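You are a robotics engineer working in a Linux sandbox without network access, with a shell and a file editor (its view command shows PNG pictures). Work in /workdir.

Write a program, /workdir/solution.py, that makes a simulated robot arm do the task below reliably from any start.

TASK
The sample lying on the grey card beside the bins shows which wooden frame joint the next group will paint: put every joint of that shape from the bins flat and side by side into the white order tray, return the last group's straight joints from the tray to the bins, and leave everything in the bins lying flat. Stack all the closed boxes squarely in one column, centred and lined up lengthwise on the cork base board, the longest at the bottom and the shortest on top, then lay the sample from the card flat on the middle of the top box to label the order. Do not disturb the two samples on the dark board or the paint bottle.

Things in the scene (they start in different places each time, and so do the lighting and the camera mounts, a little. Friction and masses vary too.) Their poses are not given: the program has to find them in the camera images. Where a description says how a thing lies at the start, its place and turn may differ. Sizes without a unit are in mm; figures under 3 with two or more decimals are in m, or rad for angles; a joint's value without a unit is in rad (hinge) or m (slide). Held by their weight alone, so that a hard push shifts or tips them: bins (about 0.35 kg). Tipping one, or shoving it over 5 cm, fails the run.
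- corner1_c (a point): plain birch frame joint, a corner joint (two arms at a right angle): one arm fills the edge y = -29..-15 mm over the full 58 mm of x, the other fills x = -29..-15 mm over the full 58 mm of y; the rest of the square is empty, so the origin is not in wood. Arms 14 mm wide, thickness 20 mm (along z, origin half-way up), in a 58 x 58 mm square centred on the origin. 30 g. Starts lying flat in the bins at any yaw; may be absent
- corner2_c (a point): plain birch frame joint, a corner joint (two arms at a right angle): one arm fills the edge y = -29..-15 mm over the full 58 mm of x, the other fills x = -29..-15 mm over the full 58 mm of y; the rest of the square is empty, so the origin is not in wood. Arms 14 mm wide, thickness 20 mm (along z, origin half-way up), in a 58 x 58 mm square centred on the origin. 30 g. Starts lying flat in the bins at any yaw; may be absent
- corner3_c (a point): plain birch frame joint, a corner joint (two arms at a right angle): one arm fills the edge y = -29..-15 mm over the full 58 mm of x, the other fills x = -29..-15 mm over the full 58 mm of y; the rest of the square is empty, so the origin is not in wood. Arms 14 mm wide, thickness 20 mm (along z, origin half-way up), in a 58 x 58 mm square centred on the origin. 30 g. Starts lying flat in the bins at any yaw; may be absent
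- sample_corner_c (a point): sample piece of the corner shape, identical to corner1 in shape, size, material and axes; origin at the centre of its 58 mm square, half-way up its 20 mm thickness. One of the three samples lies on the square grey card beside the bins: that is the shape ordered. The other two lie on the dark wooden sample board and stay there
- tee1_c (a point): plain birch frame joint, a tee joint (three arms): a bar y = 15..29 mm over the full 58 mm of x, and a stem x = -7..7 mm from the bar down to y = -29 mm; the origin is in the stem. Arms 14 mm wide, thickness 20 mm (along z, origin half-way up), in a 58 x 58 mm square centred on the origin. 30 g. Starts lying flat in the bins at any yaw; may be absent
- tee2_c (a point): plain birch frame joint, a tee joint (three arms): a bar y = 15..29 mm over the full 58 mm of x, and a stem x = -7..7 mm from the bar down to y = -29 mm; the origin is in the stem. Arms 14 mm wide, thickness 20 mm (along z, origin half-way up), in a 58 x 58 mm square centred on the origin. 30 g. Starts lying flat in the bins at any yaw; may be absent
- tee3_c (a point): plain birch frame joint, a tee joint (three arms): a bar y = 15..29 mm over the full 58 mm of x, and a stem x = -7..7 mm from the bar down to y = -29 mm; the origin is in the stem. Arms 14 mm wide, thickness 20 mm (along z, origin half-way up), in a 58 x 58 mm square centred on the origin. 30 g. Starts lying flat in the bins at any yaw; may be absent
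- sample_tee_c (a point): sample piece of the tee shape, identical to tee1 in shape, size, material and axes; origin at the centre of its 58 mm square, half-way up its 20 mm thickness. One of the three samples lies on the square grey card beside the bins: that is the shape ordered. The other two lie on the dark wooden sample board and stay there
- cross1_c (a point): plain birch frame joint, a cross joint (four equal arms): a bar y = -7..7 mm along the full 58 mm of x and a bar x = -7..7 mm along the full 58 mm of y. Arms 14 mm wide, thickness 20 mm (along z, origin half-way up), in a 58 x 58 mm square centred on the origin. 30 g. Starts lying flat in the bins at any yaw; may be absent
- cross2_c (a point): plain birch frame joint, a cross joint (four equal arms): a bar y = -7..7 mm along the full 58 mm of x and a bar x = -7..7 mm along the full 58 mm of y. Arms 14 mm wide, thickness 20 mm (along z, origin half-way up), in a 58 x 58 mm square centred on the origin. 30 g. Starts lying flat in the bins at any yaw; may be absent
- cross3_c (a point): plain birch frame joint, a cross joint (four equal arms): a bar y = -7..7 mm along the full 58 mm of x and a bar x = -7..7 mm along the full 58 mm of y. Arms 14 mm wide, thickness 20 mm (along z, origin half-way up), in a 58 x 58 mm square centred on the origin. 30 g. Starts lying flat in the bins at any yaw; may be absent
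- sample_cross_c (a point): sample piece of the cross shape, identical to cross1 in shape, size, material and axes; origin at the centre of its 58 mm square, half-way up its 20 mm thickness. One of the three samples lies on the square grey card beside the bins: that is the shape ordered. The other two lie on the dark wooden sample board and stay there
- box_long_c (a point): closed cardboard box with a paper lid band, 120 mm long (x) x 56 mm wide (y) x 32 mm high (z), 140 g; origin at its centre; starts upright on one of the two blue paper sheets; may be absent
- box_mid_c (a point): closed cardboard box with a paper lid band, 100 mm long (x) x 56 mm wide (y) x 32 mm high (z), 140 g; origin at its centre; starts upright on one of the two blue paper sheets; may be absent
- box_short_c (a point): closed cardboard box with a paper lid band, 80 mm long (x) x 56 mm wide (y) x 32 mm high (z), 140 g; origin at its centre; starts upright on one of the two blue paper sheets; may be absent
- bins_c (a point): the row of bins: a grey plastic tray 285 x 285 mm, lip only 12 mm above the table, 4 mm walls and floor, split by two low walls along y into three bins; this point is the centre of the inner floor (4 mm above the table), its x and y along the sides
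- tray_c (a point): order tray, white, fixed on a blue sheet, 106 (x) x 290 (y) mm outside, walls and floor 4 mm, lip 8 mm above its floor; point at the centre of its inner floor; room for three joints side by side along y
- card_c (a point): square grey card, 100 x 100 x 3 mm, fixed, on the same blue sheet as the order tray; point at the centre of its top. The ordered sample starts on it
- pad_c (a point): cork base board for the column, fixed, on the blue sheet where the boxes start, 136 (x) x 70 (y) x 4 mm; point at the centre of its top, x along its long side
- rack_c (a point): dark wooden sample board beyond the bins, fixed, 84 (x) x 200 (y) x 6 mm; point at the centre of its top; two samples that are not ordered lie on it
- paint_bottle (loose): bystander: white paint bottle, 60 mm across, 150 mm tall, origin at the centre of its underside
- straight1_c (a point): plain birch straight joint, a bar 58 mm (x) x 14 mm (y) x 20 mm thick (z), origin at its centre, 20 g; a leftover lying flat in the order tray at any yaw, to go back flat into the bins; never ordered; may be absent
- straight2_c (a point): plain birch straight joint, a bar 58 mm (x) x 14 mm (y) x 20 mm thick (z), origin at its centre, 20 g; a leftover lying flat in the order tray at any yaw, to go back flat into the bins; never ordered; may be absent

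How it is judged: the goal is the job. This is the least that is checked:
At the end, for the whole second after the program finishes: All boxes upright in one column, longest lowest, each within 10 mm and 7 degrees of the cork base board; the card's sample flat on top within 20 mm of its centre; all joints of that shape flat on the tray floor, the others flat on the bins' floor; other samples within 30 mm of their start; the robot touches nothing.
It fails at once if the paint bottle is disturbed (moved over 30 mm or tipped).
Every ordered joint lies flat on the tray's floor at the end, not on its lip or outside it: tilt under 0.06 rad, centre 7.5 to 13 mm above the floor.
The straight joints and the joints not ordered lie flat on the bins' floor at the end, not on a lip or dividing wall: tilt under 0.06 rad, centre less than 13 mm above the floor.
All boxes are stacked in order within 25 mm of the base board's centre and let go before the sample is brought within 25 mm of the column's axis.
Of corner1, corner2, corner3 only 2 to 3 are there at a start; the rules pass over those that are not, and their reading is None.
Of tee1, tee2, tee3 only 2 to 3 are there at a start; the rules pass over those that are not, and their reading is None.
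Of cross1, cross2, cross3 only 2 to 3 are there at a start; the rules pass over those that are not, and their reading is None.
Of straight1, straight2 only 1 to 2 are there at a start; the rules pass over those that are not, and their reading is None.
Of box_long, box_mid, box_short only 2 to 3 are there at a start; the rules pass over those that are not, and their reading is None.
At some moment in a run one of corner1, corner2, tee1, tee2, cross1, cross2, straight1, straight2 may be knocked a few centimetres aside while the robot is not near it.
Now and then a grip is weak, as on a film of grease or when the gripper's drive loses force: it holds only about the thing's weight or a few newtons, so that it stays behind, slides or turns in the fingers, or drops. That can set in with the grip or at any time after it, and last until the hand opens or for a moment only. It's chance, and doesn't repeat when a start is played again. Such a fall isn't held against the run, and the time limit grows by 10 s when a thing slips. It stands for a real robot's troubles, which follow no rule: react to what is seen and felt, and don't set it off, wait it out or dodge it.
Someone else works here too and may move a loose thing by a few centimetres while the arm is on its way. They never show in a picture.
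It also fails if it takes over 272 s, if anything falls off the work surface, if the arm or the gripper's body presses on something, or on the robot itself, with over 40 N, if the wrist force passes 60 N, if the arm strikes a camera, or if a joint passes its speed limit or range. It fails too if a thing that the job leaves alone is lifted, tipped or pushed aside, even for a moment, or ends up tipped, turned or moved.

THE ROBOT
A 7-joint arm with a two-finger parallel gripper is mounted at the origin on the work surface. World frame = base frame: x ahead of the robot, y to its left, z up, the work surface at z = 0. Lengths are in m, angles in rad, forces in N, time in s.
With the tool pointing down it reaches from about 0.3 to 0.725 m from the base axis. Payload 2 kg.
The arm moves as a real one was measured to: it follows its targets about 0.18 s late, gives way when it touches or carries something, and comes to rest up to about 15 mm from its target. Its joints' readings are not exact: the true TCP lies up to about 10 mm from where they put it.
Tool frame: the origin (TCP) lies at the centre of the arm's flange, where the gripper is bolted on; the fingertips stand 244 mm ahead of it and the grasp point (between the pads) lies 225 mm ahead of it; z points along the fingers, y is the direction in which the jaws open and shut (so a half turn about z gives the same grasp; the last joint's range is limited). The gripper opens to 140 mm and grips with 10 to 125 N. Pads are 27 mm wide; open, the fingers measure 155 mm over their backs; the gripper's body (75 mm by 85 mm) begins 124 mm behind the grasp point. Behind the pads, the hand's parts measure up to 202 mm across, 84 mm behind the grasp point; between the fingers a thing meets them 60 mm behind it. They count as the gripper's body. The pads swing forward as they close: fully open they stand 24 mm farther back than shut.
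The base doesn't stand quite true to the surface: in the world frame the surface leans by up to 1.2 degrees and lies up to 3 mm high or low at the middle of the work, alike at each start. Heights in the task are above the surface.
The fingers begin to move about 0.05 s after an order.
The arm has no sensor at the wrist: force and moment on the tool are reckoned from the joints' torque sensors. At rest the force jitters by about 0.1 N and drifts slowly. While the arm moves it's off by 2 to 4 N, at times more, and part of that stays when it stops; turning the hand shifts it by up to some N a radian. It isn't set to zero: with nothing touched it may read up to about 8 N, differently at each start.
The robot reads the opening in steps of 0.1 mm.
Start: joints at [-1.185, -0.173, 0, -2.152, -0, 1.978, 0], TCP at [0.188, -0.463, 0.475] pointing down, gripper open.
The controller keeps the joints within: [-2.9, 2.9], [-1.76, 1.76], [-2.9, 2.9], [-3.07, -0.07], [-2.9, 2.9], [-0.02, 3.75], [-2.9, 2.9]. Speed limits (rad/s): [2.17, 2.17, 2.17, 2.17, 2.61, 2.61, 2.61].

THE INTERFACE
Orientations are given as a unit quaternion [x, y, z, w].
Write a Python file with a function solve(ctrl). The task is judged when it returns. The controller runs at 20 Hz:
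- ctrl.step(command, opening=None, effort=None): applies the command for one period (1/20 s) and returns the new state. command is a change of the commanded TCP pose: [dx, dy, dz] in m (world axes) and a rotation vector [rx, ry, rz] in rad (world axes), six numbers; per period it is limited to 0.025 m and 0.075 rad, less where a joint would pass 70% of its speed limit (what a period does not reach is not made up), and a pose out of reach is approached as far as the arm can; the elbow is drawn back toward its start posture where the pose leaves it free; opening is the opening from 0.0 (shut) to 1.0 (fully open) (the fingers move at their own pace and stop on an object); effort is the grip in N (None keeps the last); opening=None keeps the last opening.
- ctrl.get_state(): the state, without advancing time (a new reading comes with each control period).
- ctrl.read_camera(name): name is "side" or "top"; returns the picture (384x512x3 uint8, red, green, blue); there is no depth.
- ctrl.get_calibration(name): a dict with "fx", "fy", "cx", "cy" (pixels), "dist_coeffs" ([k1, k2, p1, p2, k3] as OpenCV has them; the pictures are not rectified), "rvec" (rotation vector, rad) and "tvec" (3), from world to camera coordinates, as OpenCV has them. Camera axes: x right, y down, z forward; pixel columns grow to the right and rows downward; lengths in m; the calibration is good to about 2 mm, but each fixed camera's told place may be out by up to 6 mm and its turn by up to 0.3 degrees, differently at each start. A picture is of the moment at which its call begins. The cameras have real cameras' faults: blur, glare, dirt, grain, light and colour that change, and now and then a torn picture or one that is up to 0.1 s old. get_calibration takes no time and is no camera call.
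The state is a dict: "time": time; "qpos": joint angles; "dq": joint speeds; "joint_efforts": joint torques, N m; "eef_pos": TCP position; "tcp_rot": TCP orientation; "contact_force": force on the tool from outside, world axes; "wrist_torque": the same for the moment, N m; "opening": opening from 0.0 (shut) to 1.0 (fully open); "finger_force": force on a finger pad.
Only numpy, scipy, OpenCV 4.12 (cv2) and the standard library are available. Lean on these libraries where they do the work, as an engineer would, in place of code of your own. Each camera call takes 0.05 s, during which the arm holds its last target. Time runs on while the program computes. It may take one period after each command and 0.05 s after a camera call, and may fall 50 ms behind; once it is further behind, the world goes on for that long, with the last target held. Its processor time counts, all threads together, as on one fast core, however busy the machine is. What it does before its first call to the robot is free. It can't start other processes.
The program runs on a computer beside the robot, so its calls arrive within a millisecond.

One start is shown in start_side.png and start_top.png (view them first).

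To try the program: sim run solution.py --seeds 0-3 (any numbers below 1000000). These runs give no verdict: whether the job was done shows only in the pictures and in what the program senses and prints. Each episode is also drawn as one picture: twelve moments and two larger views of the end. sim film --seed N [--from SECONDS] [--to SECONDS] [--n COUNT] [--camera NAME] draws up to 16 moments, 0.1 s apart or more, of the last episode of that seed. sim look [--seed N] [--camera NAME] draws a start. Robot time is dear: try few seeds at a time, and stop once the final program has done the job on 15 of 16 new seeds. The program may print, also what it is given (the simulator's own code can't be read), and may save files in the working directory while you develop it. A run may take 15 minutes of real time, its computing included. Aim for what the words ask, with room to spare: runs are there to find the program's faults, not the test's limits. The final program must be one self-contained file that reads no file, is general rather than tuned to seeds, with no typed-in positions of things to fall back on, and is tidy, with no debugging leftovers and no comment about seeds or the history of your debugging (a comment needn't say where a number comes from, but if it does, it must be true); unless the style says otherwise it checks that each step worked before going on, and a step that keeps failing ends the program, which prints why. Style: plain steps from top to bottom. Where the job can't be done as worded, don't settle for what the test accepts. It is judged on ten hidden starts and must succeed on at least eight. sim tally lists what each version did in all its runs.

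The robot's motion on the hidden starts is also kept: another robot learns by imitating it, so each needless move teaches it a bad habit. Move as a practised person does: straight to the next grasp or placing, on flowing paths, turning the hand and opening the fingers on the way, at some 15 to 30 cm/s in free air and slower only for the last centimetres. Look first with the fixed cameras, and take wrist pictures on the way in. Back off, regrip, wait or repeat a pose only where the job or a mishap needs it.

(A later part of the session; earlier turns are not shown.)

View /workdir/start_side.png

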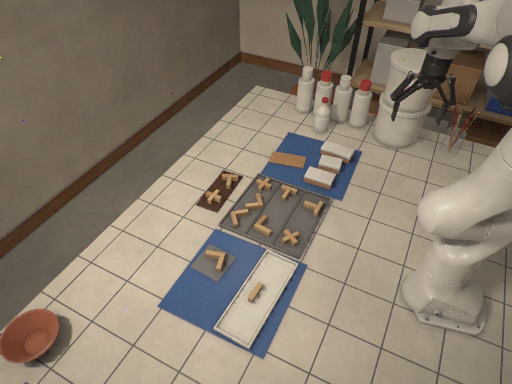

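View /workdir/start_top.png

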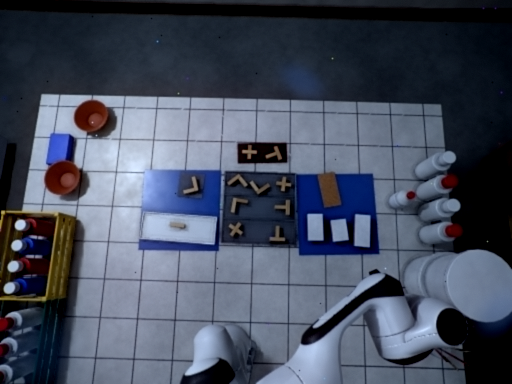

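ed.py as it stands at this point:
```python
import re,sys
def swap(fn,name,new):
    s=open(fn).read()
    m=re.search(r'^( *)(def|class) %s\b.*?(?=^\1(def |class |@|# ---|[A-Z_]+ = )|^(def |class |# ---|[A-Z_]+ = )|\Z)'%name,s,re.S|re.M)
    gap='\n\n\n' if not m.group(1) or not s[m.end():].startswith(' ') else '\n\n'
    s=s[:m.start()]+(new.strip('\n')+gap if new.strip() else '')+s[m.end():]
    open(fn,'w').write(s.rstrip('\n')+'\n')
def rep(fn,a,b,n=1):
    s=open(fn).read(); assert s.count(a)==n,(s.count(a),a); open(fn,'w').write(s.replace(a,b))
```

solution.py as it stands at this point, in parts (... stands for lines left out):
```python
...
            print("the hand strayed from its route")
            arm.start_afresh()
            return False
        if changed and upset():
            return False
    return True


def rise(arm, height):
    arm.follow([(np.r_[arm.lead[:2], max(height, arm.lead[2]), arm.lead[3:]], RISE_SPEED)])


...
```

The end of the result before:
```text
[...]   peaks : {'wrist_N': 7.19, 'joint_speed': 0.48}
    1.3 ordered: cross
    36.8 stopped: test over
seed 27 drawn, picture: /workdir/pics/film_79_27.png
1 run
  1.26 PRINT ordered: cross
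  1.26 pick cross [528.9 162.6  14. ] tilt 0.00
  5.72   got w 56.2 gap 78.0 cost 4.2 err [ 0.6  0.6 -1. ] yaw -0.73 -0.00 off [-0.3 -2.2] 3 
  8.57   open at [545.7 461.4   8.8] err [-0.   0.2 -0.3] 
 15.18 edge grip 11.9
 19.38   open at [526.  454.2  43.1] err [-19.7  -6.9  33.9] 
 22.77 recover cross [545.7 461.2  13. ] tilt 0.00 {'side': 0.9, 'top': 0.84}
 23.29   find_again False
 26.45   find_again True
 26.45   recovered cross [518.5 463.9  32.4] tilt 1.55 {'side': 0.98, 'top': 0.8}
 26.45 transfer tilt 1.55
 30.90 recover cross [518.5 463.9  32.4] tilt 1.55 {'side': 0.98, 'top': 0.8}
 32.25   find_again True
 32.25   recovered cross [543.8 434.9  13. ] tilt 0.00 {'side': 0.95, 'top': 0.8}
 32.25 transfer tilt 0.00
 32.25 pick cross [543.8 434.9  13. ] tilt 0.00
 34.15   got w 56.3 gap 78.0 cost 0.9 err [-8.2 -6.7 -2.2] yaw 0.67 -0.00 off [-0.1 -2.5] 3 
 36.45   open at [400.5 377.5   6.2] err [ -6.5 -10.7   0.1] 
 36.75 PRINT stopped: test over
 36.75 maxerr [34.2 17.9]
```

```bash
cd /workdir && export OPENBLAS_NUM_THREADS=1 && python3 - <<'EOF'
from ed import *
f='solution.py'
rep(f,"""        if changed and upset():
            return False
    return True
""","""        if changed and upset():
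            return False
    for _ in range(30):
        if not arm.bumped and np.linalg.norm(arm.pos[:2] - arm.lead[:2]) > 4 * MM:
            arm.tick()
    return True
""")
EOF
awk 'length>125{print FILENAME": "FNR": "length}' solution.py | wc -l; python3 -m pyflakes solution.py 2>&1 | head; sed -n '/^# -* what is on the table/,/^# -* handling one/p' solution.py
```

```bash
cd /workdir && sed -n '/^# -* handling one/,$p' solution.py; sed -n 1,100p solution.py; awk 'length>120{print FNR": "$0}' solution.py
```

```text
17
# ---------------------------------------------------------------- what is on the table

class Scene:
    """Finds everything at the start, and keeps track of the loose things while the arm works."""

    def __init__(self, ctrl, arm):
        self.ctrl, self.arm, self.held = ctrl, arm, None
        self.cameras = {name: Camera(name, ctrl.get_calibration(name)) for name in ("side", "top")}
        views = self.still_views()
        register(views)
        self.box_sheet, self.tray_sheet, cork, bins, tray = find_furniture(views)
        sheets, res = [self.box_sheet, self.tray_sheet], 3 * MM
        self.joints = find_all(views, ORDERABLE, Grid(bins.pos, 0.16, res), bins.pos[2], [], lambda p: bins.distance(p) < -0.02, 9)
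        self.joints += find_all(views, ("straight",), Grid(tray.pos, (0.08, 0.17), res), tray.pos[2], [],
                                lambda p: tray.distance(p) < -0.008, 2)
        samples = find_all(views, ORDERABLE, Grid(self.tray_sheet.pos, 0.18, res), CARD_TOP, self.joints,
                           lambda p: self.tray_sheet.distance(p) < -0.01 and tray.distance(p) > 0.025, 1)
        self.boxes = find_all(views, BOXES, Grid(self.box_sheet.pos, 0.19, res), SHEET, [cork],
                              lambda p: self.box_sheet.distance(p) < -0.015, 3, self.box_sheet)
        self.boxes.sort(key=lambda box: BOXES.index(box.kind))
        self.cork, self.bins, self.tray = (refine(views, t, sheets + self.joints + self.boxes)[0] for t in (cork, bins, tray))
        self.bottles = find_bottles(views[1], bins)

        kinds = [thing.kind for thing in self.joints + self.boxes]
        if not (samples and all(2 <= kinds.count(kind) <= 3 for kind in ORDERABLE) and "straight" in kinds
                and 2 <= len(self.boxes) == len({box.kind for box in self.boxes})):
            raise Failure(f"the pictures show {len(samples)} sample and an impossible set of things: {kinds}")
        self.sample, self.card_centre = samples[0], samples[0].pos
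        self.loose, self.fixed = self.joints + self.boxes + samples, sheets + [self.cork]
        self.backdrop = np.dstack([views[0].rgb, views[0].free])

    def hidden(self, name):
        return arm_shadow(self.cameras[name], self.arm.frames, self.arm.gap, self.held is not None)

    def still_views(self):
        """Both cameras, each as the median of three pictures."""
        pictures = {name: [] for name in self.cameras}
        for _, name in itertools.product(range(3), self.cameras):
            pictures[name].append(self.ctrl.read_camera(name))
        return [View(self.cameras[name], np.median(np.float32(pictures[name]), 0), self.hidden(name)) for name in pictures]

    def moving_view(self, name):
        """One picture, which also tells the arm where its fingertips are if it shows them."""
        arm = self.arm
        arm.read(self.ctrl.get_state())
        hidden = self.hidden(name)
        view = View(self.cameras[name], self.ctrl.read_camera(name), hidden)
        if name == "side" and self.held is None:
            shift = find_fingertips(view, self.backdrop, arm.frames[6], arm.gap)
            if shift is not None:
                arm.learn(arm.pos, arm.offset[:2] + shift)
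        arm.tick()
        return view

    def others(self, thing):
        return [other for other in self.loose if other is not thing and other is not self.held]

    def scenery(self, thing):
        """What else is known to be in the pictures."""
        return self.fixed + [other for other in self.others(thing) if not other.lost]

    def around(self, thing):
        """The things whose poses matter for moving this one."""
        column = self.boxes if thing in self.boxes or thing is self.sample else []
        return [thing] + [t for t in self.others(thing) if t in column or gap_between(t, thing) < 0.035]

    def in_sight(self, name, thing):
        """The share of a thing that a camera can see past the arm."""
        u, v = np.round(self.cameras[name].project(thing.rim())).astype(int).T
        inside = (u >= 0) & (u < 512) & (v >= 0) & (v < 384)
        return (self.hidden(name)[v[inside], u[inside]] == 0).sum() / len(u)

    def floor_under(self, thing):
        """The height of the surface under a thing's middle."""
        levels = [0.0] + [t.pos[2] for t in self.fixed + [self.bins, self.tray] if t.distance(thing.pos) < 0]
        levels += [CARD_TOP] * int(np.linalg.norm((thing.pos - self.card_centre)[:2]) < 0.05)
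        return max(levels + [b.top for b in self.boxes if b.distance(thing.pos) < 0 and b.top < thing.pos[2]])

    def laid_flat(self, thing):
        return stood_on(thing.at(thing.pos, turn(thing.yaw)), self.floor_under(thing))

    def put(self, thing, pos, rot):
        """Note a thing's new pose; the first side picture no longer holds there."""
        known = np.ones(self.backdrop.shape[:2], np.uint8)
        for place in (thing, thing.at(pos, rot)):
            fill(known, self.cameras["side"].project(place.corners()), 0)
        self.backdrop[..., 3] *= cv2.erode(known, np.ones((3, 3)))
        thing.pos, thing.rot = pos, rot

    def accept(self, thing, fit, match):
        thing.may_have_rolled |= thing.kind == "straight" and displacement(thing, fit) > 15 * MM
        if fit is not thing:
            self.put(thing, fit.pos, fit.rot)
        thing.seen(match)

    def look(self, wanted=(), names=None):
        """Take pictures on the move and bring the loose things up to date.  True if one of them changed."""
        before = [(thing.at(thing.pos, thing.rot), thing.lost) for thing in self.loose]
        things = sorted(self.others(None), key=lambda t: t not in wanted)
        if names is None:
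            doubtful = [t for t in things if (t in wanted or not t.checked) and t.bottom < BOX_HEIGHT]
            names = ["side"] + ["top"] * any(self.in_sight("side", t) < 0.6 < self.in_sight("top", t) for t in doubtful)
        # Whatever seems to have changed is looked at again, for it may still slide or the picture be torn.
        for _ in range(3):
            views = [self.moving_view(name) for name in names]
            things = [thing for thing in things if self.track(thing, views, thing in wanted)]
            self.arm.tick()
            if not things:
                break
        return any(displacement(t, old) > 2.5 * MM or t.lost != lost for t, (old, lost) in zip(self.loose, before))

    def track(self, thing, views, closely):
        """Check one thing against new pictures.  True if it was not where it was thought to be."""
        others = self.scenery(thing)
        # From above, a box cannot be told from the one it lies on.
        stacked = thing in self.boxes and (thing.bottom > BOX_HEIGHT or lying_on(self, thing))
        patches = {view: Patch(view, thing, others) for view in views if view.camera.name == "side" or not stacked}
        views = [view for view, patch in patches.items() if patch.seen > (0.4 if stacked else 0.55)]
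        if not views:
            return False
        there = {view.camera.name: patches[view].match(thing) for view in views}
        if thing.shortfall(there) < 0.08 and thing.checked and not closely:
            thing.misses = 0
            return False
        fit, match = refine(views, thing, others, 2)
        self.arm.tick()
        if thing.shortfall(match) > 0.1 and not lying_on(self, thing):
            fit, match = best_fit([(fit, match)] + self.fits_near(thing, views, 0.075))
        play = 6 * MM if stacked else 3.5 * MM
        elsewhere = displacement(fit, thing) > play and 1 - quality(there) > 1.5 * (1 - quality(match))
        if quality(match) > GOOD_MATCH and (self.rests_flat(thing, fit) if elsewhere else quality(there) > POOR_MATCH):
            keep = not elsewhere and (thing.checked or thing in self.boxes or displacement(fit, thing) > 2 * play)
            self.accept(thing, thing if keep else fit, match)
            return elsewhere
        if elsewhere or quality(there) < POOR_MATCH:
            thing.misses += 1
            return not thing.lost
        return False

    def rests_flat(self, thing, fit):
        """Whether there is room for a thing to lie flat as fitted."""
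        on_wall = any(c.distance(fit.rim()).min() < -2 * MM and c.room(fit.rim()) < -2 * MM for c in (self.bins, self.tray))
        level = [t for t in self.others(thing) if t.top > fit.bottom + 5 * MM and t.bottom < fit.top - 5 * MM]
        return not on_wall and all(gap_between(t, fit) > -3 * MM for t in level)

    def find_again(self, thing, clear_view):
        """Search still pictures for a lost thing, flat or leaning.  False if they do not settle it."""
        views, thing.misses = self.still_views(), 2
        for other in self.others(thing):
            self.track(other, views, False)
        fits = [refine(views, thing, self.scenery(thing))] + self.fits_near(thing, views, 0.16)
        fit, match = best_fit(fits)
        if thing.shortfall(match) > 0.07 or not self.rests_flat(thing, fit):
            if len(match) < 2 and not clear_view:
                return False
            fit, match = best_fit([f for f in fits if self.rests_flat(thing, f[0])] + self.heap_fits(thing, views, fit))
        if quality(match) < (GOOD_MATCH + POOR_MATCH) / 2:
            return False
        self.accept(thing, fit, match)
        for other in self.others(thing):
            self.track(other, views, False)
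        return True

    def guesses(self, thing, views, reach, floor, known, least=0.7):
        """Rough upright poses of a thing at one height, within reach of where it was."""
        def allowed(pos):
            # The samples on the dark board look just like the joints that stay in the bins.
            stays = thing.kind in ORDERABLE and thing.kind != self.sample.kind
            return np.linalg.norm((pos - thing.pos)[:2]) < reach and (not stays or self.bins.distance(pos) < 0)

        known = [t for t in known if t.top > floor + MM]
        return proposals(views, (thing.kind,), Grid(thing.pos, reach + 0.05, 3 * MM), floor, known, allowed, least=least)

    def fits_near(self, thing, views, reach):
        """The best upright fits of a thing within reach of where it was, on the table or on a box."""
        above, scenery, fits = [thing] + lying_on(self, thing), self.scenery(thing), []
        for floor in [5 * MM] + [box.top for box in self.boxes if box not in above and box.distance(thing.pos) < 0.03]:
            rough = self.guesses(thing, views, reach, floor, scenery)
            self.arm.tick()
            for guess in rough[:2]:
                guess.pos = views[0].camera.onto_plane(guess.pos, self.floor_under(guess) + thing.blocks[0, 5])
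                fits.append(refine(views, guess, scenery))
                self.arm.tick()
        return fits

    def heap_fits(self, thing, views, first):
        """Fits of a thing that may lean on a wall, lie on other things or stand on edge."""
        def promise(guess):
            patches = [Patch(view, guess, scenery) for view in views]
            return sum(patch.seen * patch.match(guess) for patch in patches)

        scenery, fits = self.scenery(thing), [(thing, {})]
        rough = self.guesses(thing, views, 0.12, 14 * MM, scenery, 0.35)[:12] + self.guesses(thing, views, 0.12, 22 * MM, [])[:40]
        if thing.kind in ORDERABLE:
            # On edge, a joint looks like a straight one from above.
            bars = self.guesses(Thing("straight", thing.pos, thing.rot), views[1:], 0.12, 24 * MM, scenery)[:2]
            for bar, angle in itertools.product(bars, np.arange(8) * np.pi / 4):
                rough.append(stood_on(thing.at(bar.pos, bar.rot @ QUARTER_ROLL @ turn(angle)), self.floor_under(bar)))
        for guess in [first] + sorted(rough, key=promise)[-5:]:
            leaning, match = refine(views, refine(views, guess, scenery, 1)[0], scenery, 5, free=True)
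            flat = self.laid_flat(leaning)
            if self.rests_flat(thing, flat) and leaning.tilt < ON_EDGE:
                fits.append(refine(views, flat, scenery))
            elif leaning.pos[2] > flat.pos[2]:
                fits.append((leaning, match))
        return fits


def stood_on(thing, floor):
    return thing.at(thing.pos + [0, 0, floor - thing.bottom], thing.rot)


def displacement(a, b):
    """The largest move of a thing's outline between two poses, symmetry aside."""
    angle = abs(wrap(a.yaw - b.yaw, 2 * np.pi / SYMMETRY[a.kind])) + abs(a.tilt - b.tilt)
    return max(np.linalg.norm(a.pos - b.pos), angle * a.blocks[0, 1])


# ---------------------------------------------------------------- choosing grasps, spots and routes

Grasp = namedtuple("Grasp", "cost hold pose gap width held_pos held_rot")


def finger_marks(inner, outer):
    """Plan outline, in the hand's frame, of the fingers as they move between two openings."""
    y0, y1 = round(inner / 2, 4), round(outer / 2 + PAD_THICK, 4)
    return outline(((-PAD_HALF, PAD_HALF, y0, y1), (-PAD_HALF, PAD_HALF, -y1, -y0)))


def clearance(points, obstacles):
    """The least plan distance from each set of points to the obstacles, up to 3 cm."""
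    least = np.full(points.shape[:-2], 0.03)
    low, high = points.reshape(-1, 3).min(0)[:2] - 0.1, points.reshape(-1, 3).max(0)[:2] + 0.1
    for other in obstacles:
        if other.kind in LANES:
            least = np.minimum(least, other.distance(points, first_block=1).min(-1))
        elif (other.pos[:2] > low).all() and (other.pos[:2] < high).all():
            least = np.minimum(least, other.distance(points).min(-1))
    return least


def tightness(distance, enough):
    """A cost that grows as a distance falls below what is enough."""
    return 16 * np.maximum(1 - distance / enough, 0) ** 2 + 30 * (distance < 0.5 * MM)


def wrist_yaws(yaw, pos):
    """The turn of the hand equal to `yaw` that is nearest the middle of the wrist's range, and its cost."""
    bearing = np.arctan2(pos[..., 1], pos[..., 0])
    twist = wrap(yaw - bearing)
    return bearing + twist, 0.3 * twist ** 2 + 100 * (np.abs(twist) > 2.5)


def bottle_cost(scene, pose, gap):
    hand = np.array([[-0.02, 0.02, -hand_half_width(gap), hand_half_width(gap)]])
    distances = [rectangle_distance((bottle - pose[:3]) @ turn(pose[3]), hand)[0] for bottle in scene.bottles]
    return 1500 * max(BOTTLE_RADIUS + 10 * MM - min(distances, default=1), 0)


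def choose_grasp(scene, thing, spots):
    """The grasp that leaves the fingers most room and needs least turning on the way there and on to a spot."""
    family, half, grasps = "box" if thing in scene.boxes else "joint", thing.blocks[0, 5], []
    obstacles = {other: other.top for other in scene.others(thing) + [scene.bins, scene.tray]}
    spot = spots[spots[:, 4].argmin()]
    spot_yaws = np.unique(spots[spots[:, 4] < spot[4] + 0.5, 3])
    for hold, (depth, shallow) in itertools.product(GRASPS[thing.kind], DEPTHS[family]):
        x, y, degrees, width, penalty = hold
        # Only a grasp across a straight joint tells whether it has rolled.
        penalty += 8 * thing.failed_holds.count(hold) + 10 * (thing.may_have_rolled and width * MM > THICKNESS)
        axis, width = thing.rot @ turn(np.radians(degrees))[:, 0], width * MM
        if abs(axis[2]) > np.sin(ON_EDGE):
            continue
        heading = np.arctan2(axis[1], axis[0]) + np.pi / 2
        # The pads, closing, level the thing along the jaws' axis.
        levelled = Rotation.align_vectors(-turn(heading)[:, 1], axis)[0].as_matrix() @ thing.rot
        middle, normal = thing.pos + thing.rot @ [x * MM, y * MM, 0], levelled[:, 2]
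        tilt = beyond(np.arctan2(-normal @ turn(heading)[:, 0], normal[2]), FALLS_FLAT) / 2
        across, _, ahead = hand_rotation(heading, tilt).T
        pad = middle + ahead * (depth * MM - half)
        # Its corners must clear the floor both here and where the thing is laid flat.
        for up, floor in ((normal, normal @ middle - half), (np.eye(3)[2], scene.floor_under(thing))):
            pad += up * max(floor + 2.5 * MM + PAD_HALF * abs(up @ across) - up @ pad, 0)
        tip = pad + ahead * pad_retreat(width)
        near = [other for other, top in obstacles.items() if top > pad[2] - PAD_HALF * abs(across[2]) - 1.5 * MM]
        for margin, narrow in MARGINS[family]:
            gap = min(width + 2 * margin * MM, STROKE)
            free = min(thing.distance(finger_marks(gap, gap) @ turn(heading).T + middle).min(),
                       clearance(finger_marks(width, gap) @ turn(heading).T + middle, near))
            cost = penalty + shallow + narrow + tightness(free, 8 * MM) + 40 * axis[2] ** 2
            for flip in (0, 1):
                yaw, twist = wrist_yaws(heading + flip * np.pi, tip)
                pose = np.r_[tip, yaw, tilt * (1 - 2 * flip)]
                rot = hand_rotation(*pose[3:])
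                held_pos, held_rot = rot.T @ (middle - levelled @ [x * MM, y * MM, 0] - tip), rot.T @ levelled
                ends, end_twist = wrist_yaws(spot_yaws + hand_angles(held_rot.T)[0], spot[:3])
                turning = abs(yaw - scene.arm.lead[3]) + twist + (np.abs(ends - yaw) + end_twist).min()
                grasps.append(Grasp(cost + turning + bottle_cost(scene, pose, gap), hold, pose, gap, width, held_pos, held_rot))
    return min(grasps, key=lambda grasp: grasp.cost)


def spread_out(poses, points):
    """The points of a shape at each of many plan poses (x, y, z, yaw)."""
    c, s = np.cos(poses[:, 3:4]), np.sin(poses[:, 3:4])
    x, y = points[:, 0], points[:, 1]
    return poses[:, None, :3] + np.stack([c * x - s * y, s * x + c * y, 0 * c * x], -1)


def spots_on(base, thing, xs, ys, quarter_turns):
    """Upright poses (x, y, z, yaw, cost) of a thing on a base, given in the base's frame."""
    local = np.array(list(itertools.product(xs, ys, [thing.blocks[0, 5]], np.pi / 2 * np.array(quarter_turns), [0])))
    return np.c_[local[:, :3] @ turn(base.yaw).T + base.pos, local[:, 3] + base.yaw, local[:, 4]]


def crowding(scene, thing, spots, enough):
    """The cost of how close a thing would lie, at each spot, to the other things."""
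    rim = outline(tuple(map(tuple, thing.blocks[:, :4])), 12 * MM)
    return tightness(clearance(spread_out(spots, rim), [o for o in scene.others(thing) if o.top > spots[0, 2] - 8 * MM]), enough)


def tray_spots(scene, thing):
    """Square to the tray on its middle line, best at one of three places and next to its fellows."""
    spots = spots_on(scene.tray, thing, [0], np.linspace(-1.2, 1.2, 25) * TRAY_PITCH, range(4))
    along = scene.tray.local(spots[:, :3])[:, 1]
    spots[:, 4] = crowding(scene, thing, spots, 12 * MM) + 350 * np.abs(wrap(along, TRAY_PITCH))
    fellows = [t.pos for t in scene.others(thing) if t.kind == thing.kind and lies_in(scene.tray, t)]
    if fellows:
        spots[:, 4] += 5 * (np.linalg.norm(spots[:, None, :3] - fellows, axis=2).min(1) > 1.5 * TRAY_PITCH)
    return spots


def bin_spots(scene, thing):
    """Along the middle of a bin, well clear of the other joints."""
    turns = (1, 3, 0, 2) if thing.kind == "straight" else range(4)
    spots = spots_on(scene.bins, thing, MM * np.array([-93, 0, 93]), np.linspace(-0.096, 0.096, 17), turns)
    spots[:, 4] = crowding(scene, thing, spots, 20 * MM)
    return spots


def column_spots(scene, thing):
    """Centred on the cork board, on top of the boxes that belong under the thing."""
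    below = scene.boxes[:scene.boxes.index(thing)] if thing in scene.boxes else scene.boxes
    spots = spots_on(scene.cork, thing, [0], [0], (0, 2) if thing in scene.boxes else range(4))
    spots[:, 2] += BOX_HEIGHT * len(below)
    return spots


def card_spots(scene, sample):
    """Back where the sample came from."""
    return np.array([np.r_[scene.card_centre, quarter * np.pi / 2, 0] for quarter in range(4)])


def sheet_spots(scene, thing):
    """On the open part of a blue sheet.  A straight joint points at the robot, so that the hand tilts sideways to roll it."""
    is_box = thing in scene.boxes
    sheet, fitting = (scene.box_sheet, scene.cork) if is_box else (scene.tray_sheet, scene.tray)
    spots = spots_on(sheet, thing, *[np.linspace(-0.11, 0.11, 9)] * 2, range(4) if is_box else (0, 2))
    if not is_box:
        spots[:, 3] += np.arctan2(spots[:, 1], spots[:, 0]) - sheet.yaw
    to_fitting = fitting.distance(spread_out(spots, outline((tuple(thing.blocks[0, :4]),), 0.02))).min(1)
    to_card, *to_bottles = (np.linalg.norm(spots[:, :2] - p[:2], axis=1) for p in [scene.card_centre] + scene.bottles)
    out_of_reach = np.abs(np.linalg.norm(spots[:, :2], axis=1) - MID_REACH) > 0.17
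    spots[:, 4] = (crowding(scene, thing, spots, 0.025) + tightness(to_fitting, 0.025) + tightness(to_card - 0.06, 0.05)
                   + sum(tightness(distance - 0.1, 0.1) for distance in to_bottles) + 50 * out_of_reach)
    return spots


def choose_spot(scene, thing, grasp, spots):
    """The hand pose at which to let go, and the thing's pose there."""
    spots = spots[np.argsort(spots[:, 4], kind="stable")]
    spots = spots[spots[:, 4] < spots[0, 4] + 12]
    yaw, lean = hand_angles(grasp.held_rot.T)
    tilt = beyond(lean, FALLS_FLAT)
    offset = -grasp.held_pos @ grasp.held_rot
    tips = spread_out(spots, offset[None])[:, 0] + [0, 0, offset[2]]
    yaws, twist = wrist_yaws(spots[:, 3] + yaw, tips)
    poses = np.c_[tips, yaws, np.full(len(tips), tilt)]
    lowest = tips[0, 2] - pad_retreat(grasp.width) - PAD_HALF * abs(np.sin(tilt))
    obstacles = [o for o in scene.others(thing) + [scene.bins, scene.tray] if o.top > lowest - MM]
    free = clearance(spread_out(poses, finger_marks(grasp.width, grasp.width + 2 * LET_GO)), obstacles)
    way = np.abs(yaws - scene.arm.lead[3]) + 10 * np.linalg.norm(tips - scene.arm.lead[:3], axis=1)
    best = np.argmin(spots[:, 4] + tightness(free, 7 * MM) + twist + way)
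    return poses[best], thing.at(spots[best, :3], turn(spots[best, 3]))


def route_to(scene, goal, hang=0.0):
    """Up, over everything on the way, and straight down to the goal.  `hang`: how far a held thing reaches below the tips."""
    start = scene.arm.lead
    descent = [(goal + [0, 0, SLOW_LEG, 0, 0], SINK_SPEED), (goal, TOUCH_SPEED)]
    already_over = (np.abs(goal - start)[[0, 1, 3, 4]] < [7 * MM, 7 * MM, 0.12, 0.05]).all()
    if already_over and scene.arm.pos[2] > goal[2] + SLOW_LEG:
        return descent
    share = np.linspace(0, 1, 25)
    line = start + share[:, None] * (goal - start)
    span = 0.055 if scene.held is None else 0.025 + np.abs(scene.held.blocks).max()
    heights = np.full(len(line), 0.024)
    for other in scene.others(None):
        heights = np.where(other.distance(line[:, :3]) < span, np.maximum(heights, other.top), heights)
    heights += hang + HEADROOM
    heights[0] = max(heights[0], start[2], scene.arm.pos[2])
    heights[-1] = max(heights[-1] + 0.012, goal[2] + 0.045)
    line[:, 2] = heights
    route, i = [(line[0], RISE_SPEED)], 0
    while i < len(line) - 1:
        slopes = (heights[i + 1:] - heights[i]) / (share[i + 1:] - share[i])
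        i += len(slopes) - np.argmax(slopes[::-1] > slopes.max() - 1e-9)
        route.append((line[i], TRAVEL_SPEED))
    return route + descent


# ---------------------------------------------------------------- handling one thing
```

```text
# ---------------------------------------------------------------- handling one thing

def lies_in(container, thing):
    """Flat on the container's floor, within its walls."""
    return container.room(thing.rim()) > -3 * MM and thing.tilt < 0.1 and thing.pos[2] < container.pos[2] + 13 * MM


def count_try(thing, share):
    """Going for a thing, gripping it and carrying it each use up a share of one try."""
    thing.tries += share
    if thing.tries > MOST_TRIES:
        raise Failure(f"the {thing.kind} is still not in its place after {MOST_TRIES} tries")


def travel(scene, wanted, upset):
    """Follow the route, looking on the way.  False if the hand strays, or a look shows a change for which `upset` holds."""
    arm = scene.arm
    last_looks = [1.0, 0.35] if scene.held is None else [1.5]
    next_look = arm.time_left - 0.6
    while not arm.arrived:
        changed = False
        if last_looks and arm.time_left < last_looks[0]:
            last_looks.pop(0)
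            changed = scene.look(wanted)
        elif last_looks and last_looks[0] + 0.6 < arm.time_left < next_look and scene.held is None:
            changed, next_look = scene.look(), arm.time_left - 1.2
        else:
            arm.tick()
        if arm.astray:
            print("the hand strayed from its route")
            arm.start_afresh()
            return False
        if changed and upset():
            return False
    for _ in range(30):
        if not arm.bumped and np.linalg.norm(arm.pos[:2] - arm.lead[:2]) > 4 * MM:
            arm.tick()
    return True


def rise(arm, height):
    arm.follow([(np.r_[arm.lead[:2], max(height, arm.lead[2]), arm.lead[3:]], RISE_SPEED)])


def recover(scene, thing):
    """Find a thing that is not where it should be, moving the arm out of the way if it hides it."""
    arm = scene.arm
    rise(arm, max(t.top for t in scene.loose if t is thing or t.distance(arm.pos) < 0.08) + 0.06)
    for swing in (0.0, -0.7, 0.7, -1.1):
        if swing:
            bearing = np.clip(np.arctan2(thing.pos[1], thing.pos[0]) + swing, -1.35, 1.1)
            aside = np.r_[0.38 * np.cos(bearing), 0.38 * np.sin(bearing), 0.1, np.clip(arm.lead[3], bearing - 1.5, bearing + 1.5), 0]
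            arm.follow(route_to(scene, aside)[:-2])
        arm.finish()
        if scene.find_again(thing, clear_view=swing != 0):
            return
    raise Failure(f"the {thing.kind} cannot be found")


def pick(scene, thing, find_spots):
    """Go to a thing and grip it.  Returns the grasp, or None if the job has to be thought over."""
    arm = scene.arm
    aimed = {t: t.at(t.pos, t.rot) for t in scene.loose}
    stacked = [box for box in scene.boxes if sits_on_column(scene, box)]
    grasp = choose_grasp(scene, thing, find_spots(scene, thing))
    fingers = spread_out(grasp.pose[None], finger_marks(grasp.width, grasp.gap))[0]

    def upset():
        return any(t.lost or (t in stacked and not sits_on_column(scene, t))
                   or (displacement(t, aimed[t]) > 2.5 * MM and (t is thing or t.distance(fingers).min() < 4 * MM))
                   for t in scene.around(thing))

    count_try(thing, 0.4)
    arm.follow(route_to(scene, grasp.pose), guarded=True, gap=grasp.gap)
    if not travel(scene, [thing], upset):
        return None
    count_try(thing, 0.4)
    if arm.bumped and arm.pos[2] - grasp.pose[2] > 4 * MM:
        print(f"the fingers met something on the way down to the {thing.kind}")
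    else:
        arm.move_fingers(0, GRIP_FORCE)
        width = arm.gap + SQUEEZE
        if thing.kind == "straight" and grasp.width < THICKNESS and abs(width - THICKNESS) < 2 * MM:
            print("the straight lies on its side")
            thing.may_have_rolled, grasp = True, grasp._replace(width=THICKNESS)
        if abs(width - grasp.width) < 2.5 * MM:
            thing.may_have_rolled &= grasp.width >= THICKNESS
            thing.failed_holds.clear()
            missed_by = (arm.pos - grasp.pose[:3]) @ arm.rot
            return grasp._replace(held_pos=grasp.held_pos - missed_by * [1, 0, 1])
        print(f"the fingers closed to {width / MM:.0f} mm on the {thing.kind}, not {grasp.width / MM:.0f} mm")
        arm.move_fingers(grasp.gap)
    recover(scene, thing)
    if displacement(thing, aimed[thing]) < 10 * MM:
        thing.failed_holds.append(grasp.hold)
    return None


def place(scene, thing, grasp, find_spots):
    """Carry the gripped thing to a spot, set it down and let go."""
    arm, start = scene.arm, scene.arm.pos
    scene.held, arm.load, arrived = thing, grasp.width, False

    def upset():
        return any(gap_between(t, goal) < 0.015 and t.top > goal.bottom + 5 * MM for t in scene.others(thing))

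    while arm.load and not arrived:
        count_try(thing, 0.2)
        pose, goal = choose_spot(scene, thing, grasp, find_spots(scene, thing))
        arm.follow(route_to(scene, pose, pose[2] - goal.bottom), guarded=True)
        arrived = travel(scene, [], upset)
    for _ in range(2):
        arm.tick()
    scene.held, thing.checked = None, False
    thing.usual = {name: min(value, 0.9) for name, value in thing.usual.items()}
    if arm.load:
        arm.load = None
        arm.move_fingers(grasp.width + 2 * LET_GO)
        if grasp.width == THICKNESS:
            goal = stood_on(goal.at(goal.pos, goal.rot @ QUARTER_ROLL), goal.bottom)
        scene.put(thing, goal.pos, goal.rot)
        if arm.pos[2] - pose[2] > 12 * MM:
            print(f"the {thing.kind} touched down early")
            thing.may_have_rolled = thing.kind == "straight"
            recover(scene, thing)
        else:
            rise(arm, goal.top + HEADROOM)
            arm.tick()
    else:
        print(f"the {thing.kind} slipped out of the fingers")
        if np.linalg.norm((arm.lost_at - start)[:2]) > 0.01:
            fallen = scene.laid_flat(thing.at(arm.lost_at + arm.rot @ grasp.held_pos, arm.rot @ grasp.held_rot))
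            scene.put(thing, fallen.pos, fallen.rot)
        thing.may_have_rolled = thing.kind == "straight"
        recover(scene, thing)


def topple(scene, thing):
    """Push over a joint that stands on edge, near its top and towards the side with more room."""
    count_try(thing, 1)
    corners = thing.corners().reshape(-1, 3)
    peak = corners[corners[:, 2] > thing.top - 12 * MM].mean(0)
    facing = np.arctan2(thing.rot[1, 2], thing.rot[0, 2])
    way = max(turn(facing)[:, 0] * [[1], [-1]], key=lambda d: clearance(corners + 0.04 * d, scene.others(thing)))
    yaw = min((wrist_yaws(facing + side * np.pi / 2, peak) for side in (-1, 1)), key=lambda choice: choice[1])[0]
    start = np.r_[peak[:2] - 0.03 * way[:2], thing.top - 14 * MM, yaw, 0]
    for route in (route_to(scene, start), [(start + np.r_[0.045 * way, 0, 0], TOUCH_SPEED)]):
        scene.arm.follow(route, guarded=True, gap=0.0)
        scene.arm.finish()
        if scene.arm.bumped:
            break
    recover(scene, thing)


def transfer(scene, thing, find_spots):
    """One try at moving a thing.  The caller judges by the pictures whether it needs another."""
    lost = [t for t in scene.loose if t.lost and (t.tries or t in scene.around(thing))]
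    if lost:
        recover(scene, lost[0])
    elif thing.kind in ORDERABLE and thing.tilt > ON_EDGE:
        topple(scene, thing)
    elif grasp := pick(scene, thing, find_spots):
        place(scene, thing, grasp, sheet_spots if thing.may_have_rolled else find_spots)


# ---------------------------------------------------------------- the job

def home(scene, thing):
    """How to find the spots for a thing that is not, or not yet, for the column."""
    if thing is scene.sample:
        return card_spots
    return sheet_spots if thing in scene.boxes else tray_spots if thing.kind == scene.sample.kind else bin_spots


def stray_joints(scene):
    return [t for t in scene.joints
            if t.may_have_rolled or not lies_in(scene.tray if t.kind == scene.sample.kind else scene.bins, t)]


def sits_on_column(scene, thing):
    x, y, z, yaw, _ = column_spots(scene, thing)[0]
    lined_up = thing is scene.sample or abs(wrap(thing.yaw - yaw, np.pi)) < np.radians(5)
    near = np.linalg.norm(thing.pos[:2] - [x, y]) < (13 if thing is scene.sample else 7.5) * MM
    return near and lined_up and abs(thing.pos[2] - z) < 6 * MM and thing.tilt < 0.1


def lying_on(scene, thing):
    """The things that rest on this one, or on those."""
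    return [t for t in scene.others(thing) if t.pos[2] > thing.pos[2] + 6 * MM and gap_between(t, thing) < -2 * MM
            and (t.tilt > 0.1 or t.bottom > thing.top - 5 * MM)]


def sort_joints(scene):
    """Ordered joints into the tray, straight ones into the bins: the nearest one for which there is room goes next."""
    while strays := stray_joints(scene):
        cramped = {kind: home(scene, t)(scene, t)[:, 4].min() for kind, t in {t.kind: t for t in strays}.items()}
        joint = min(strays, key=lambda t: np.linalg.norm(t.pos - scene.arm.lead[:3]) + 0.3 * cramped[t.kind] - 0.5 * (t.tries > 0))
        joint = max([joint] + lying_on(scene, joint), key=lambda t: t.pos[2])
        transfer(scene, joint, home(scene, joint))


def stack_boxes(scene):
    """The boxes onto the cork board, longest first; whatever is in a box's way is first set aside."""
    while waiting := [box for box in scene.boxes if not sits_on_column(scene, box)]:
        box = waiting[0]
        x, y, z, yaw, _ = column_spots(scene, box)[0]
        site, below = box.at((x, y, z), turn(yaw)), scene.boxes[:scene.boxes.index(box)]
        in_the_way = lying_on(scene, box) + [t for t in scene.others(box)
                                             if t not in below and t.top > site.bottom + 5 * MM and gap_between(t, site) < 5 * MM]
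        if in_the_way:
            thing = max(in_the_way, key=lambda t: t.pos[2])
            transfer(scene, thing, home(scene, thing))
        else:
            transfer(scene, box, column_spots)


def label_column(scene):
    """The sample onto the top box, provided that the column stands as it should."""
    while not sits_on_column(scene, scene.sample):
        stack_boxes(scene)
        transfer(scene, scene.sample, column_spots)


def all_in_place(scene):
    """Lift the hand clear and check the whole table with both cameras."""
    rise(scene.arm, max(t.top for t in scene.loose) + 0.08)
    scene.arm.finish()
    scene.look(names=("side", "top"))
    for thing in scene.loose:
        if thing.lost or not (thing.checked or lying_on(scene, thing)):
            recover(scene, thing)
    return not stray_joints(scene) and all(sits_on_column(scene, t) for t in scene.boxes + [scene.sample])


def solve(ctrl):
    try:
        scene = Scene(ctrl, Arm(ctrl))
        print(f"ordered: {scene.sample.kind}")
        for _ in range(MOST_TRIES):
            sort_joints(scene)
            stack_boxes(scene)
            label_column(scene)
            if all_in_place(scene):
                print("done: everything is in its place")
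                return
        raise Failure("the last check keeps finding things out of place")
    except Failure as reason:
        print(f"stopped: {reason}")
"""Sort the frame joints, stack the boxes and label the column.

All poses are in the surface frame: the world frame levelled so that the table is z = 0.
Things are modelled as blocks, found by template search in the two fixed cameras, and
refined by drawing the model into the pictures.  The fingertips are found in the side
camera in the same way, which ties the arm to the cameras.  The steps of the job are in
solve(), at the end of the file.
"""
import functools
import itertools
from collections import deque, namedtuple

import cv2
import numpy as np
from scipy.optimize import approx_fprime, least_squares
from scipy.spatial.transform import Rotation

cv2.setNumThreads(1)
MM = 0.001
PERIOD = 0.05

# Calibration of this robot and table, fitted to table touches and pictures of the fingers.
JOINT_OFFSETS = np.array([0.00326, 0.00423, -0.00111, -0.00892, 0.01671, 0.0046, 0.0])
LEVEL = Rotation.from_rotvec([0.00408, -0.00575, 0.0]).as_matrix()
ARM_SHIFT = np.array([0.00084, 0.00006, 0.00169])
CAMERA_SHIFT = np.array([0.0, 0.0, 0.0002])
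SHEET = 3 * MM

# The arm's links as (a, d, alpha), and the gripper.
LINKS = [(0, 0.333, 0), (0, 0, -np.pi / 2), (0, 0.316, np.pi / 2), (0.0825, 0, np.pi / 2),
         (-0.0825, 0.384, -np.pi / 2), (0, 0, np.pi / 2), (0.088, 0.107, np.pi / 2)]
TIP, STROKE, PAD_HALF, PAD_THICK = 0.244, 0.140, 13.5 * MM, 7.5 * MM

# Shapes as blocks (x0, x1, y0, y1, z0, z1) in mm.
SHAPES = {
    "corner": [(-29, 29, -29, -15, -10, 10), (-29, -15, -29, 29, -10, 10)],
    "tee": [(-29, 29, 15, 29, -10, 10), (-7, 7, -29, 29, -10, 10)],
    "cross": [(-29, 29, -7, 7, -10, 10), (-7, 7, -29, 29, -10, 10)],
    "straight": [(-29, 29, -7, 7, -10, 10)],
    "long box": [(-60, 60, -28, 28, -16, 16)],
    "mid box": [(-50, 50, -28, 28, -16, 16)],
    "short box": [(-40, 40, -28, 28, -16, 16)],
    "cork": [(-68, 68, -35, 35, -4, 0)],
    "tray": [(-53, 53, -145, 145, -4, 0)]
    + [(x - 2, x + 2, -145, 145, 0, 8) for x in (-51, 51)]
    + [(-53, 53, y - 2, y + 2, 0, 8) for y in (-143, 143)],
    "bins": [(-142.5, 142.5, -142.5, 142.5, -4, 0)]
    + [(x - 2, x + 2, -142.5, 142.5, 0, 8) for x in (-140.5, -46, 46, 140.5)]
    + [(-142.5, 142.5, y - 2, y + 2, 0, 8) for y in (-140.5, 140.5)],
}
# The free floor between the walls, as (x0, x1, y0, y1) in mm.
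LANES = {"tray": [(-49, 49, -141, 141)],
         "bins": [(x0, x1, -138.5, 138.5) for x0, x1 in ((-138.5, -48), (-44, 44), (48, 138.5))]}
ORDERABLE = ("corner", "tee", "cross")
JOINTS = ORDERABLE + ("straight",)
BOXES = ("long box", "mid box", "short box")
SYMMETRY = {"corner": 1, "tee": 1, "cross": 4, "straight": 2, **{box: 2 for box in BOXES}}
THICKNESS, BOX_HEIGHT, LID_BAND = 20 * MM, 32 * MM, 10 * MM
CARD_TOP, TRAY_PITCH, BOTTLE_CAP, BOTTLE_RADIUS = SHEET + 3 * MM, 85 * MM, 145 * MM, 30 * MM

# Grasps in a thing's frame: x, y (mm), direction of the jaws (degrees), width (mm), and a cost
# that grows with the distance from the centre of mass.
GRASPS = {
    "corner": [(0, -16, 0, 58, 0.5), (-16, 0, 90, 58, 0.5), (4, -22, 90, 14, 0.5), (-22, 4, 0, 14, 0.5)],
    "tee": [(0, 0, 90, 58, 0), (0, -4, 0, 14, 1), (0, 17, 0, 58, 1)]
    + [grasp for s in (-1, 1) for grasp in ((6 * s, 0, 90, 58, 1.5), (25 * s, 22, 90, 14, 4))],
    "cross": [(0, 0, 0, 58, 0), (0, 0, 90, 58, 0)]
    + [grasp for s in (-1, 1) for grasp in ((0, 6 * s, 0, 58, 1.5), (6 * s, 0, 90, 58, 1.5),
                                            (25 * s, 0, 90, 14, 4), (0, 25 * s, 0, 14, 4))],
    "straight": [(0, 0, 90, 14, 0), (0, 0, 0, 58, 3)],
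    **{box: [(0, 0, 90, 56, 0), (0, 0, 0, 2 * SHAPES[box][0][1], 6)] for box in BOXES},
}
# How far the fingertips go below a thing's top, and how far they open beyond it, in mm, each with a cost.
DEPTHS = {"joint": [(16, 0), (10, 2.5), (6, 9)], "box": [(22, 0)]}
MARGINS = {"joint": [(10, 0), (7, 0.2), (4.5, 0.4)], "box": [(14, 0), (10, 0.2), (7, 0.4), (4.5, 0.6)]}

TRAVEL_SPEED, RISE_SPEED, SINK_SPEED, TOUCH_SPEED, FINGER_SPEED = 0.25, 0.17, 0.12, 0.055, 0.11
HEADROOM, SLOW_LEG, LET_GO, MID_REACH = 28 * MM, 28 * MM, 6 * MM, 0.53
# A thing let go at a lean of up to FALLS_FLAT rights itself; the hand tilts to take out the rest.
FALLS_FLAT, ON_EDGE = 0.4, 0.9
GRIP_FORCE, SQUEEZE, CONTACT_FORCE = 30.0, 1.5 * MM, 6.0
TRIM_LIMIT = np.array([0.03] * 3 + [0.15] * 3)
FEATURE_BLUR, GOOD_MATCH, POOR_MATCH = 0.88, 0.66, 0.45
MOST_TRIES, TIME_LIMIT = 8, 262.0

QUARTER_ROLL = np.array([[1, 0, 0], [0, 0, -1], [0, 1, 0]])
CORNER_PICK = np.array(list(itertools.product((0, 1), (2, 3), (4, 5))))
FACES = [[[0, 1, 3, 2], [4, 5, 7, 6]], [[0, 1, 5, 4], [2, 3, 7, 6]], [[0, 2, 6, 4], [1, 3, 7, 5]]]


class Failure(Exception):
    """A step that cannot be done."""


# ---------------------------------------------------------------- geometry

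def turn(yaw):
    c, s = np.cos(yaw), np.sin(yaw)
    return np.array([[c, -s, 0], [s, c, 0], [0, 0, 1]])

286:         maps = cv2.initUndistortRectifyMap(self.matrix, self.dist, np.linalg.inv(plane), np.eye(3), grid.size, cv2.CV_32FC1)
303:     return cv2.GaussianBlur(cv2.resize(canvas, size, interpolation=cv2.INTER_AREA).astype(np.float32) / 255, (0, 0), blur)
374:     maps = [cv2.split(view.camera.rectify(np.dstack([view.light, view.warmth, view.free]), WORK_AREA, 0)) for view in views]
515:         layers = np.dstack([np.maximum(view.wood, -0.035) if joints else view.solid, view.free * (1 - grow(taken, 1)), view.free])
534:                 shape = fill(np.zeros(stamp.size, np.uint8), stamp.pixel(camera.onto_plane(corners, centre[2]) - centre), 1)
538:                 template = np.float32(shape / shape.sum() - rim / rim.sum()) * np.sqrt(shape.sum() * grid.res ** 2 / 1.5e-3)
569:         group = [first] + [t for t in waiting[1:] if np.linalg.norm(t.pos - first.pos) < 0.025 and t.score > 0.85 * first.score]
606:             found.append(Thing("flat", WORK_AREA.point(centre, z), turn(np.radians(degrees)), np.array([[-x, x, -y, y, -z, 0]])))
633:     brighter_x, brighter_y = (blend(*(np.tanh(change(shade, axis) / 0.3) for shade in shades), low=-1) for axis in (1, 0))
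648:     caps = cv2.morphologyEx(np.uint8((red > 1.3 * green + 0.08) & (green < 1.3 * blue + 0.06)), cv2.MORPH_OPEN, np.ones((3, 3)))
649:     return [cap.pos for cap in blobs(caps, 1e-4, BOTTLE_CAP) if cap.blocks[0, 1] < 0.025 and bins.distance(cap.pos) > 0.2]
657:     shape = soften(fill(np.zeros((320, 320), np.uint8), (camera.project(pads) - origin + 0.5) * 4 - 0.5, 255), (80, 80), camera.blur)
673:         ff, fg, gg, fn, gn = dot(finger, finger), dot(finger, ground), dot(ground, ground), dot(finger, now), dot(ground, now)
677:         plausible = (gain.mean(1) > 0.55) & (dark.sum(1) < 0.85 * (gain * before.mean(1)).sum(1)) & (known.mean((1, 2)) > 0.6)
768:         turning = max(abs(change[3]) / self.TURN_SPEED, abs(twist) / self.WRIST_SPEED) + abs(change[4]) / self.TILT_SPEED
884:         self.joints = find_all(views, ORDERABLE, Grid(bins.pos, 0.16, res), bins.pos[2], [], lambda p: bins.distance(p) < -0.02, 9)
892:         self.cork, self.bins, self.tray = (refine(views, t, sheets + self.joints + self.boxes)[0] for t in (cork, bins, tray))
911:         return [View(self.cameras[name], np.median(np.float32(pictures[name]), 0), self.hidden(name)) for name in pictures]
1013:         on_wall = any(c.distance(fit.rim()).min() < -2 * MM and c.room(fit.rim()) < -2 * MM for c in (self.bins, self.tray))
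1043:         return proposals(views, (thing.kind,), Grid(thing.pos, reach + 0.05, 3 * MM), floor, known, allowed, least=least)
1064:         rough = self.guesses(thing, views, 0.12, 14 * MM, scenery, 0.35)[:12] + self.guesses(thing, views, 0.12, 22 * MM, [])[:40]
1168:                 grasps.append(Grasp(cost + turning + bottle_cost(scene, pose, gap), hold, pose, gap, width, held_pos, held_rot))
1188:     return tightness(clearance(spread_out(spots, rim), [o for o in scene.others(thing) if o.top > spots[0, 2] - 8 * MM]), enough)
1224:     """On the open part of a blue sheet.  A straight joint points at the robot, so that the hand tilts sideways to roll it."""
1257:     """Up, over everything on the way, and straight down to the goal.  `hang`: how far a held thing reaches below the tips."""
1296:     """Follow the route, looking on the way.  False if the hand strays, or a look shows a change for which `upset` holds."""
1332:             aside = np.r_[0.38 * np.cos(bearing), 0.38 * np.sin(bearing), 0.1, np.clip(arm.lead[3], bearing - 1.5, bearing + 1.5), 0]
1477:         joint = min(strays, key=lambda t: np.linalg.norm(t.pos - scene.arm.lead[:3]) + 0.3 * cramped[t.kind] - 0.5 * (t.tries > 0))
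1489:                                              if t not in below and t.top > site.bottom + 5 * MM and gap_between(t, site) < 5 * MM]
```

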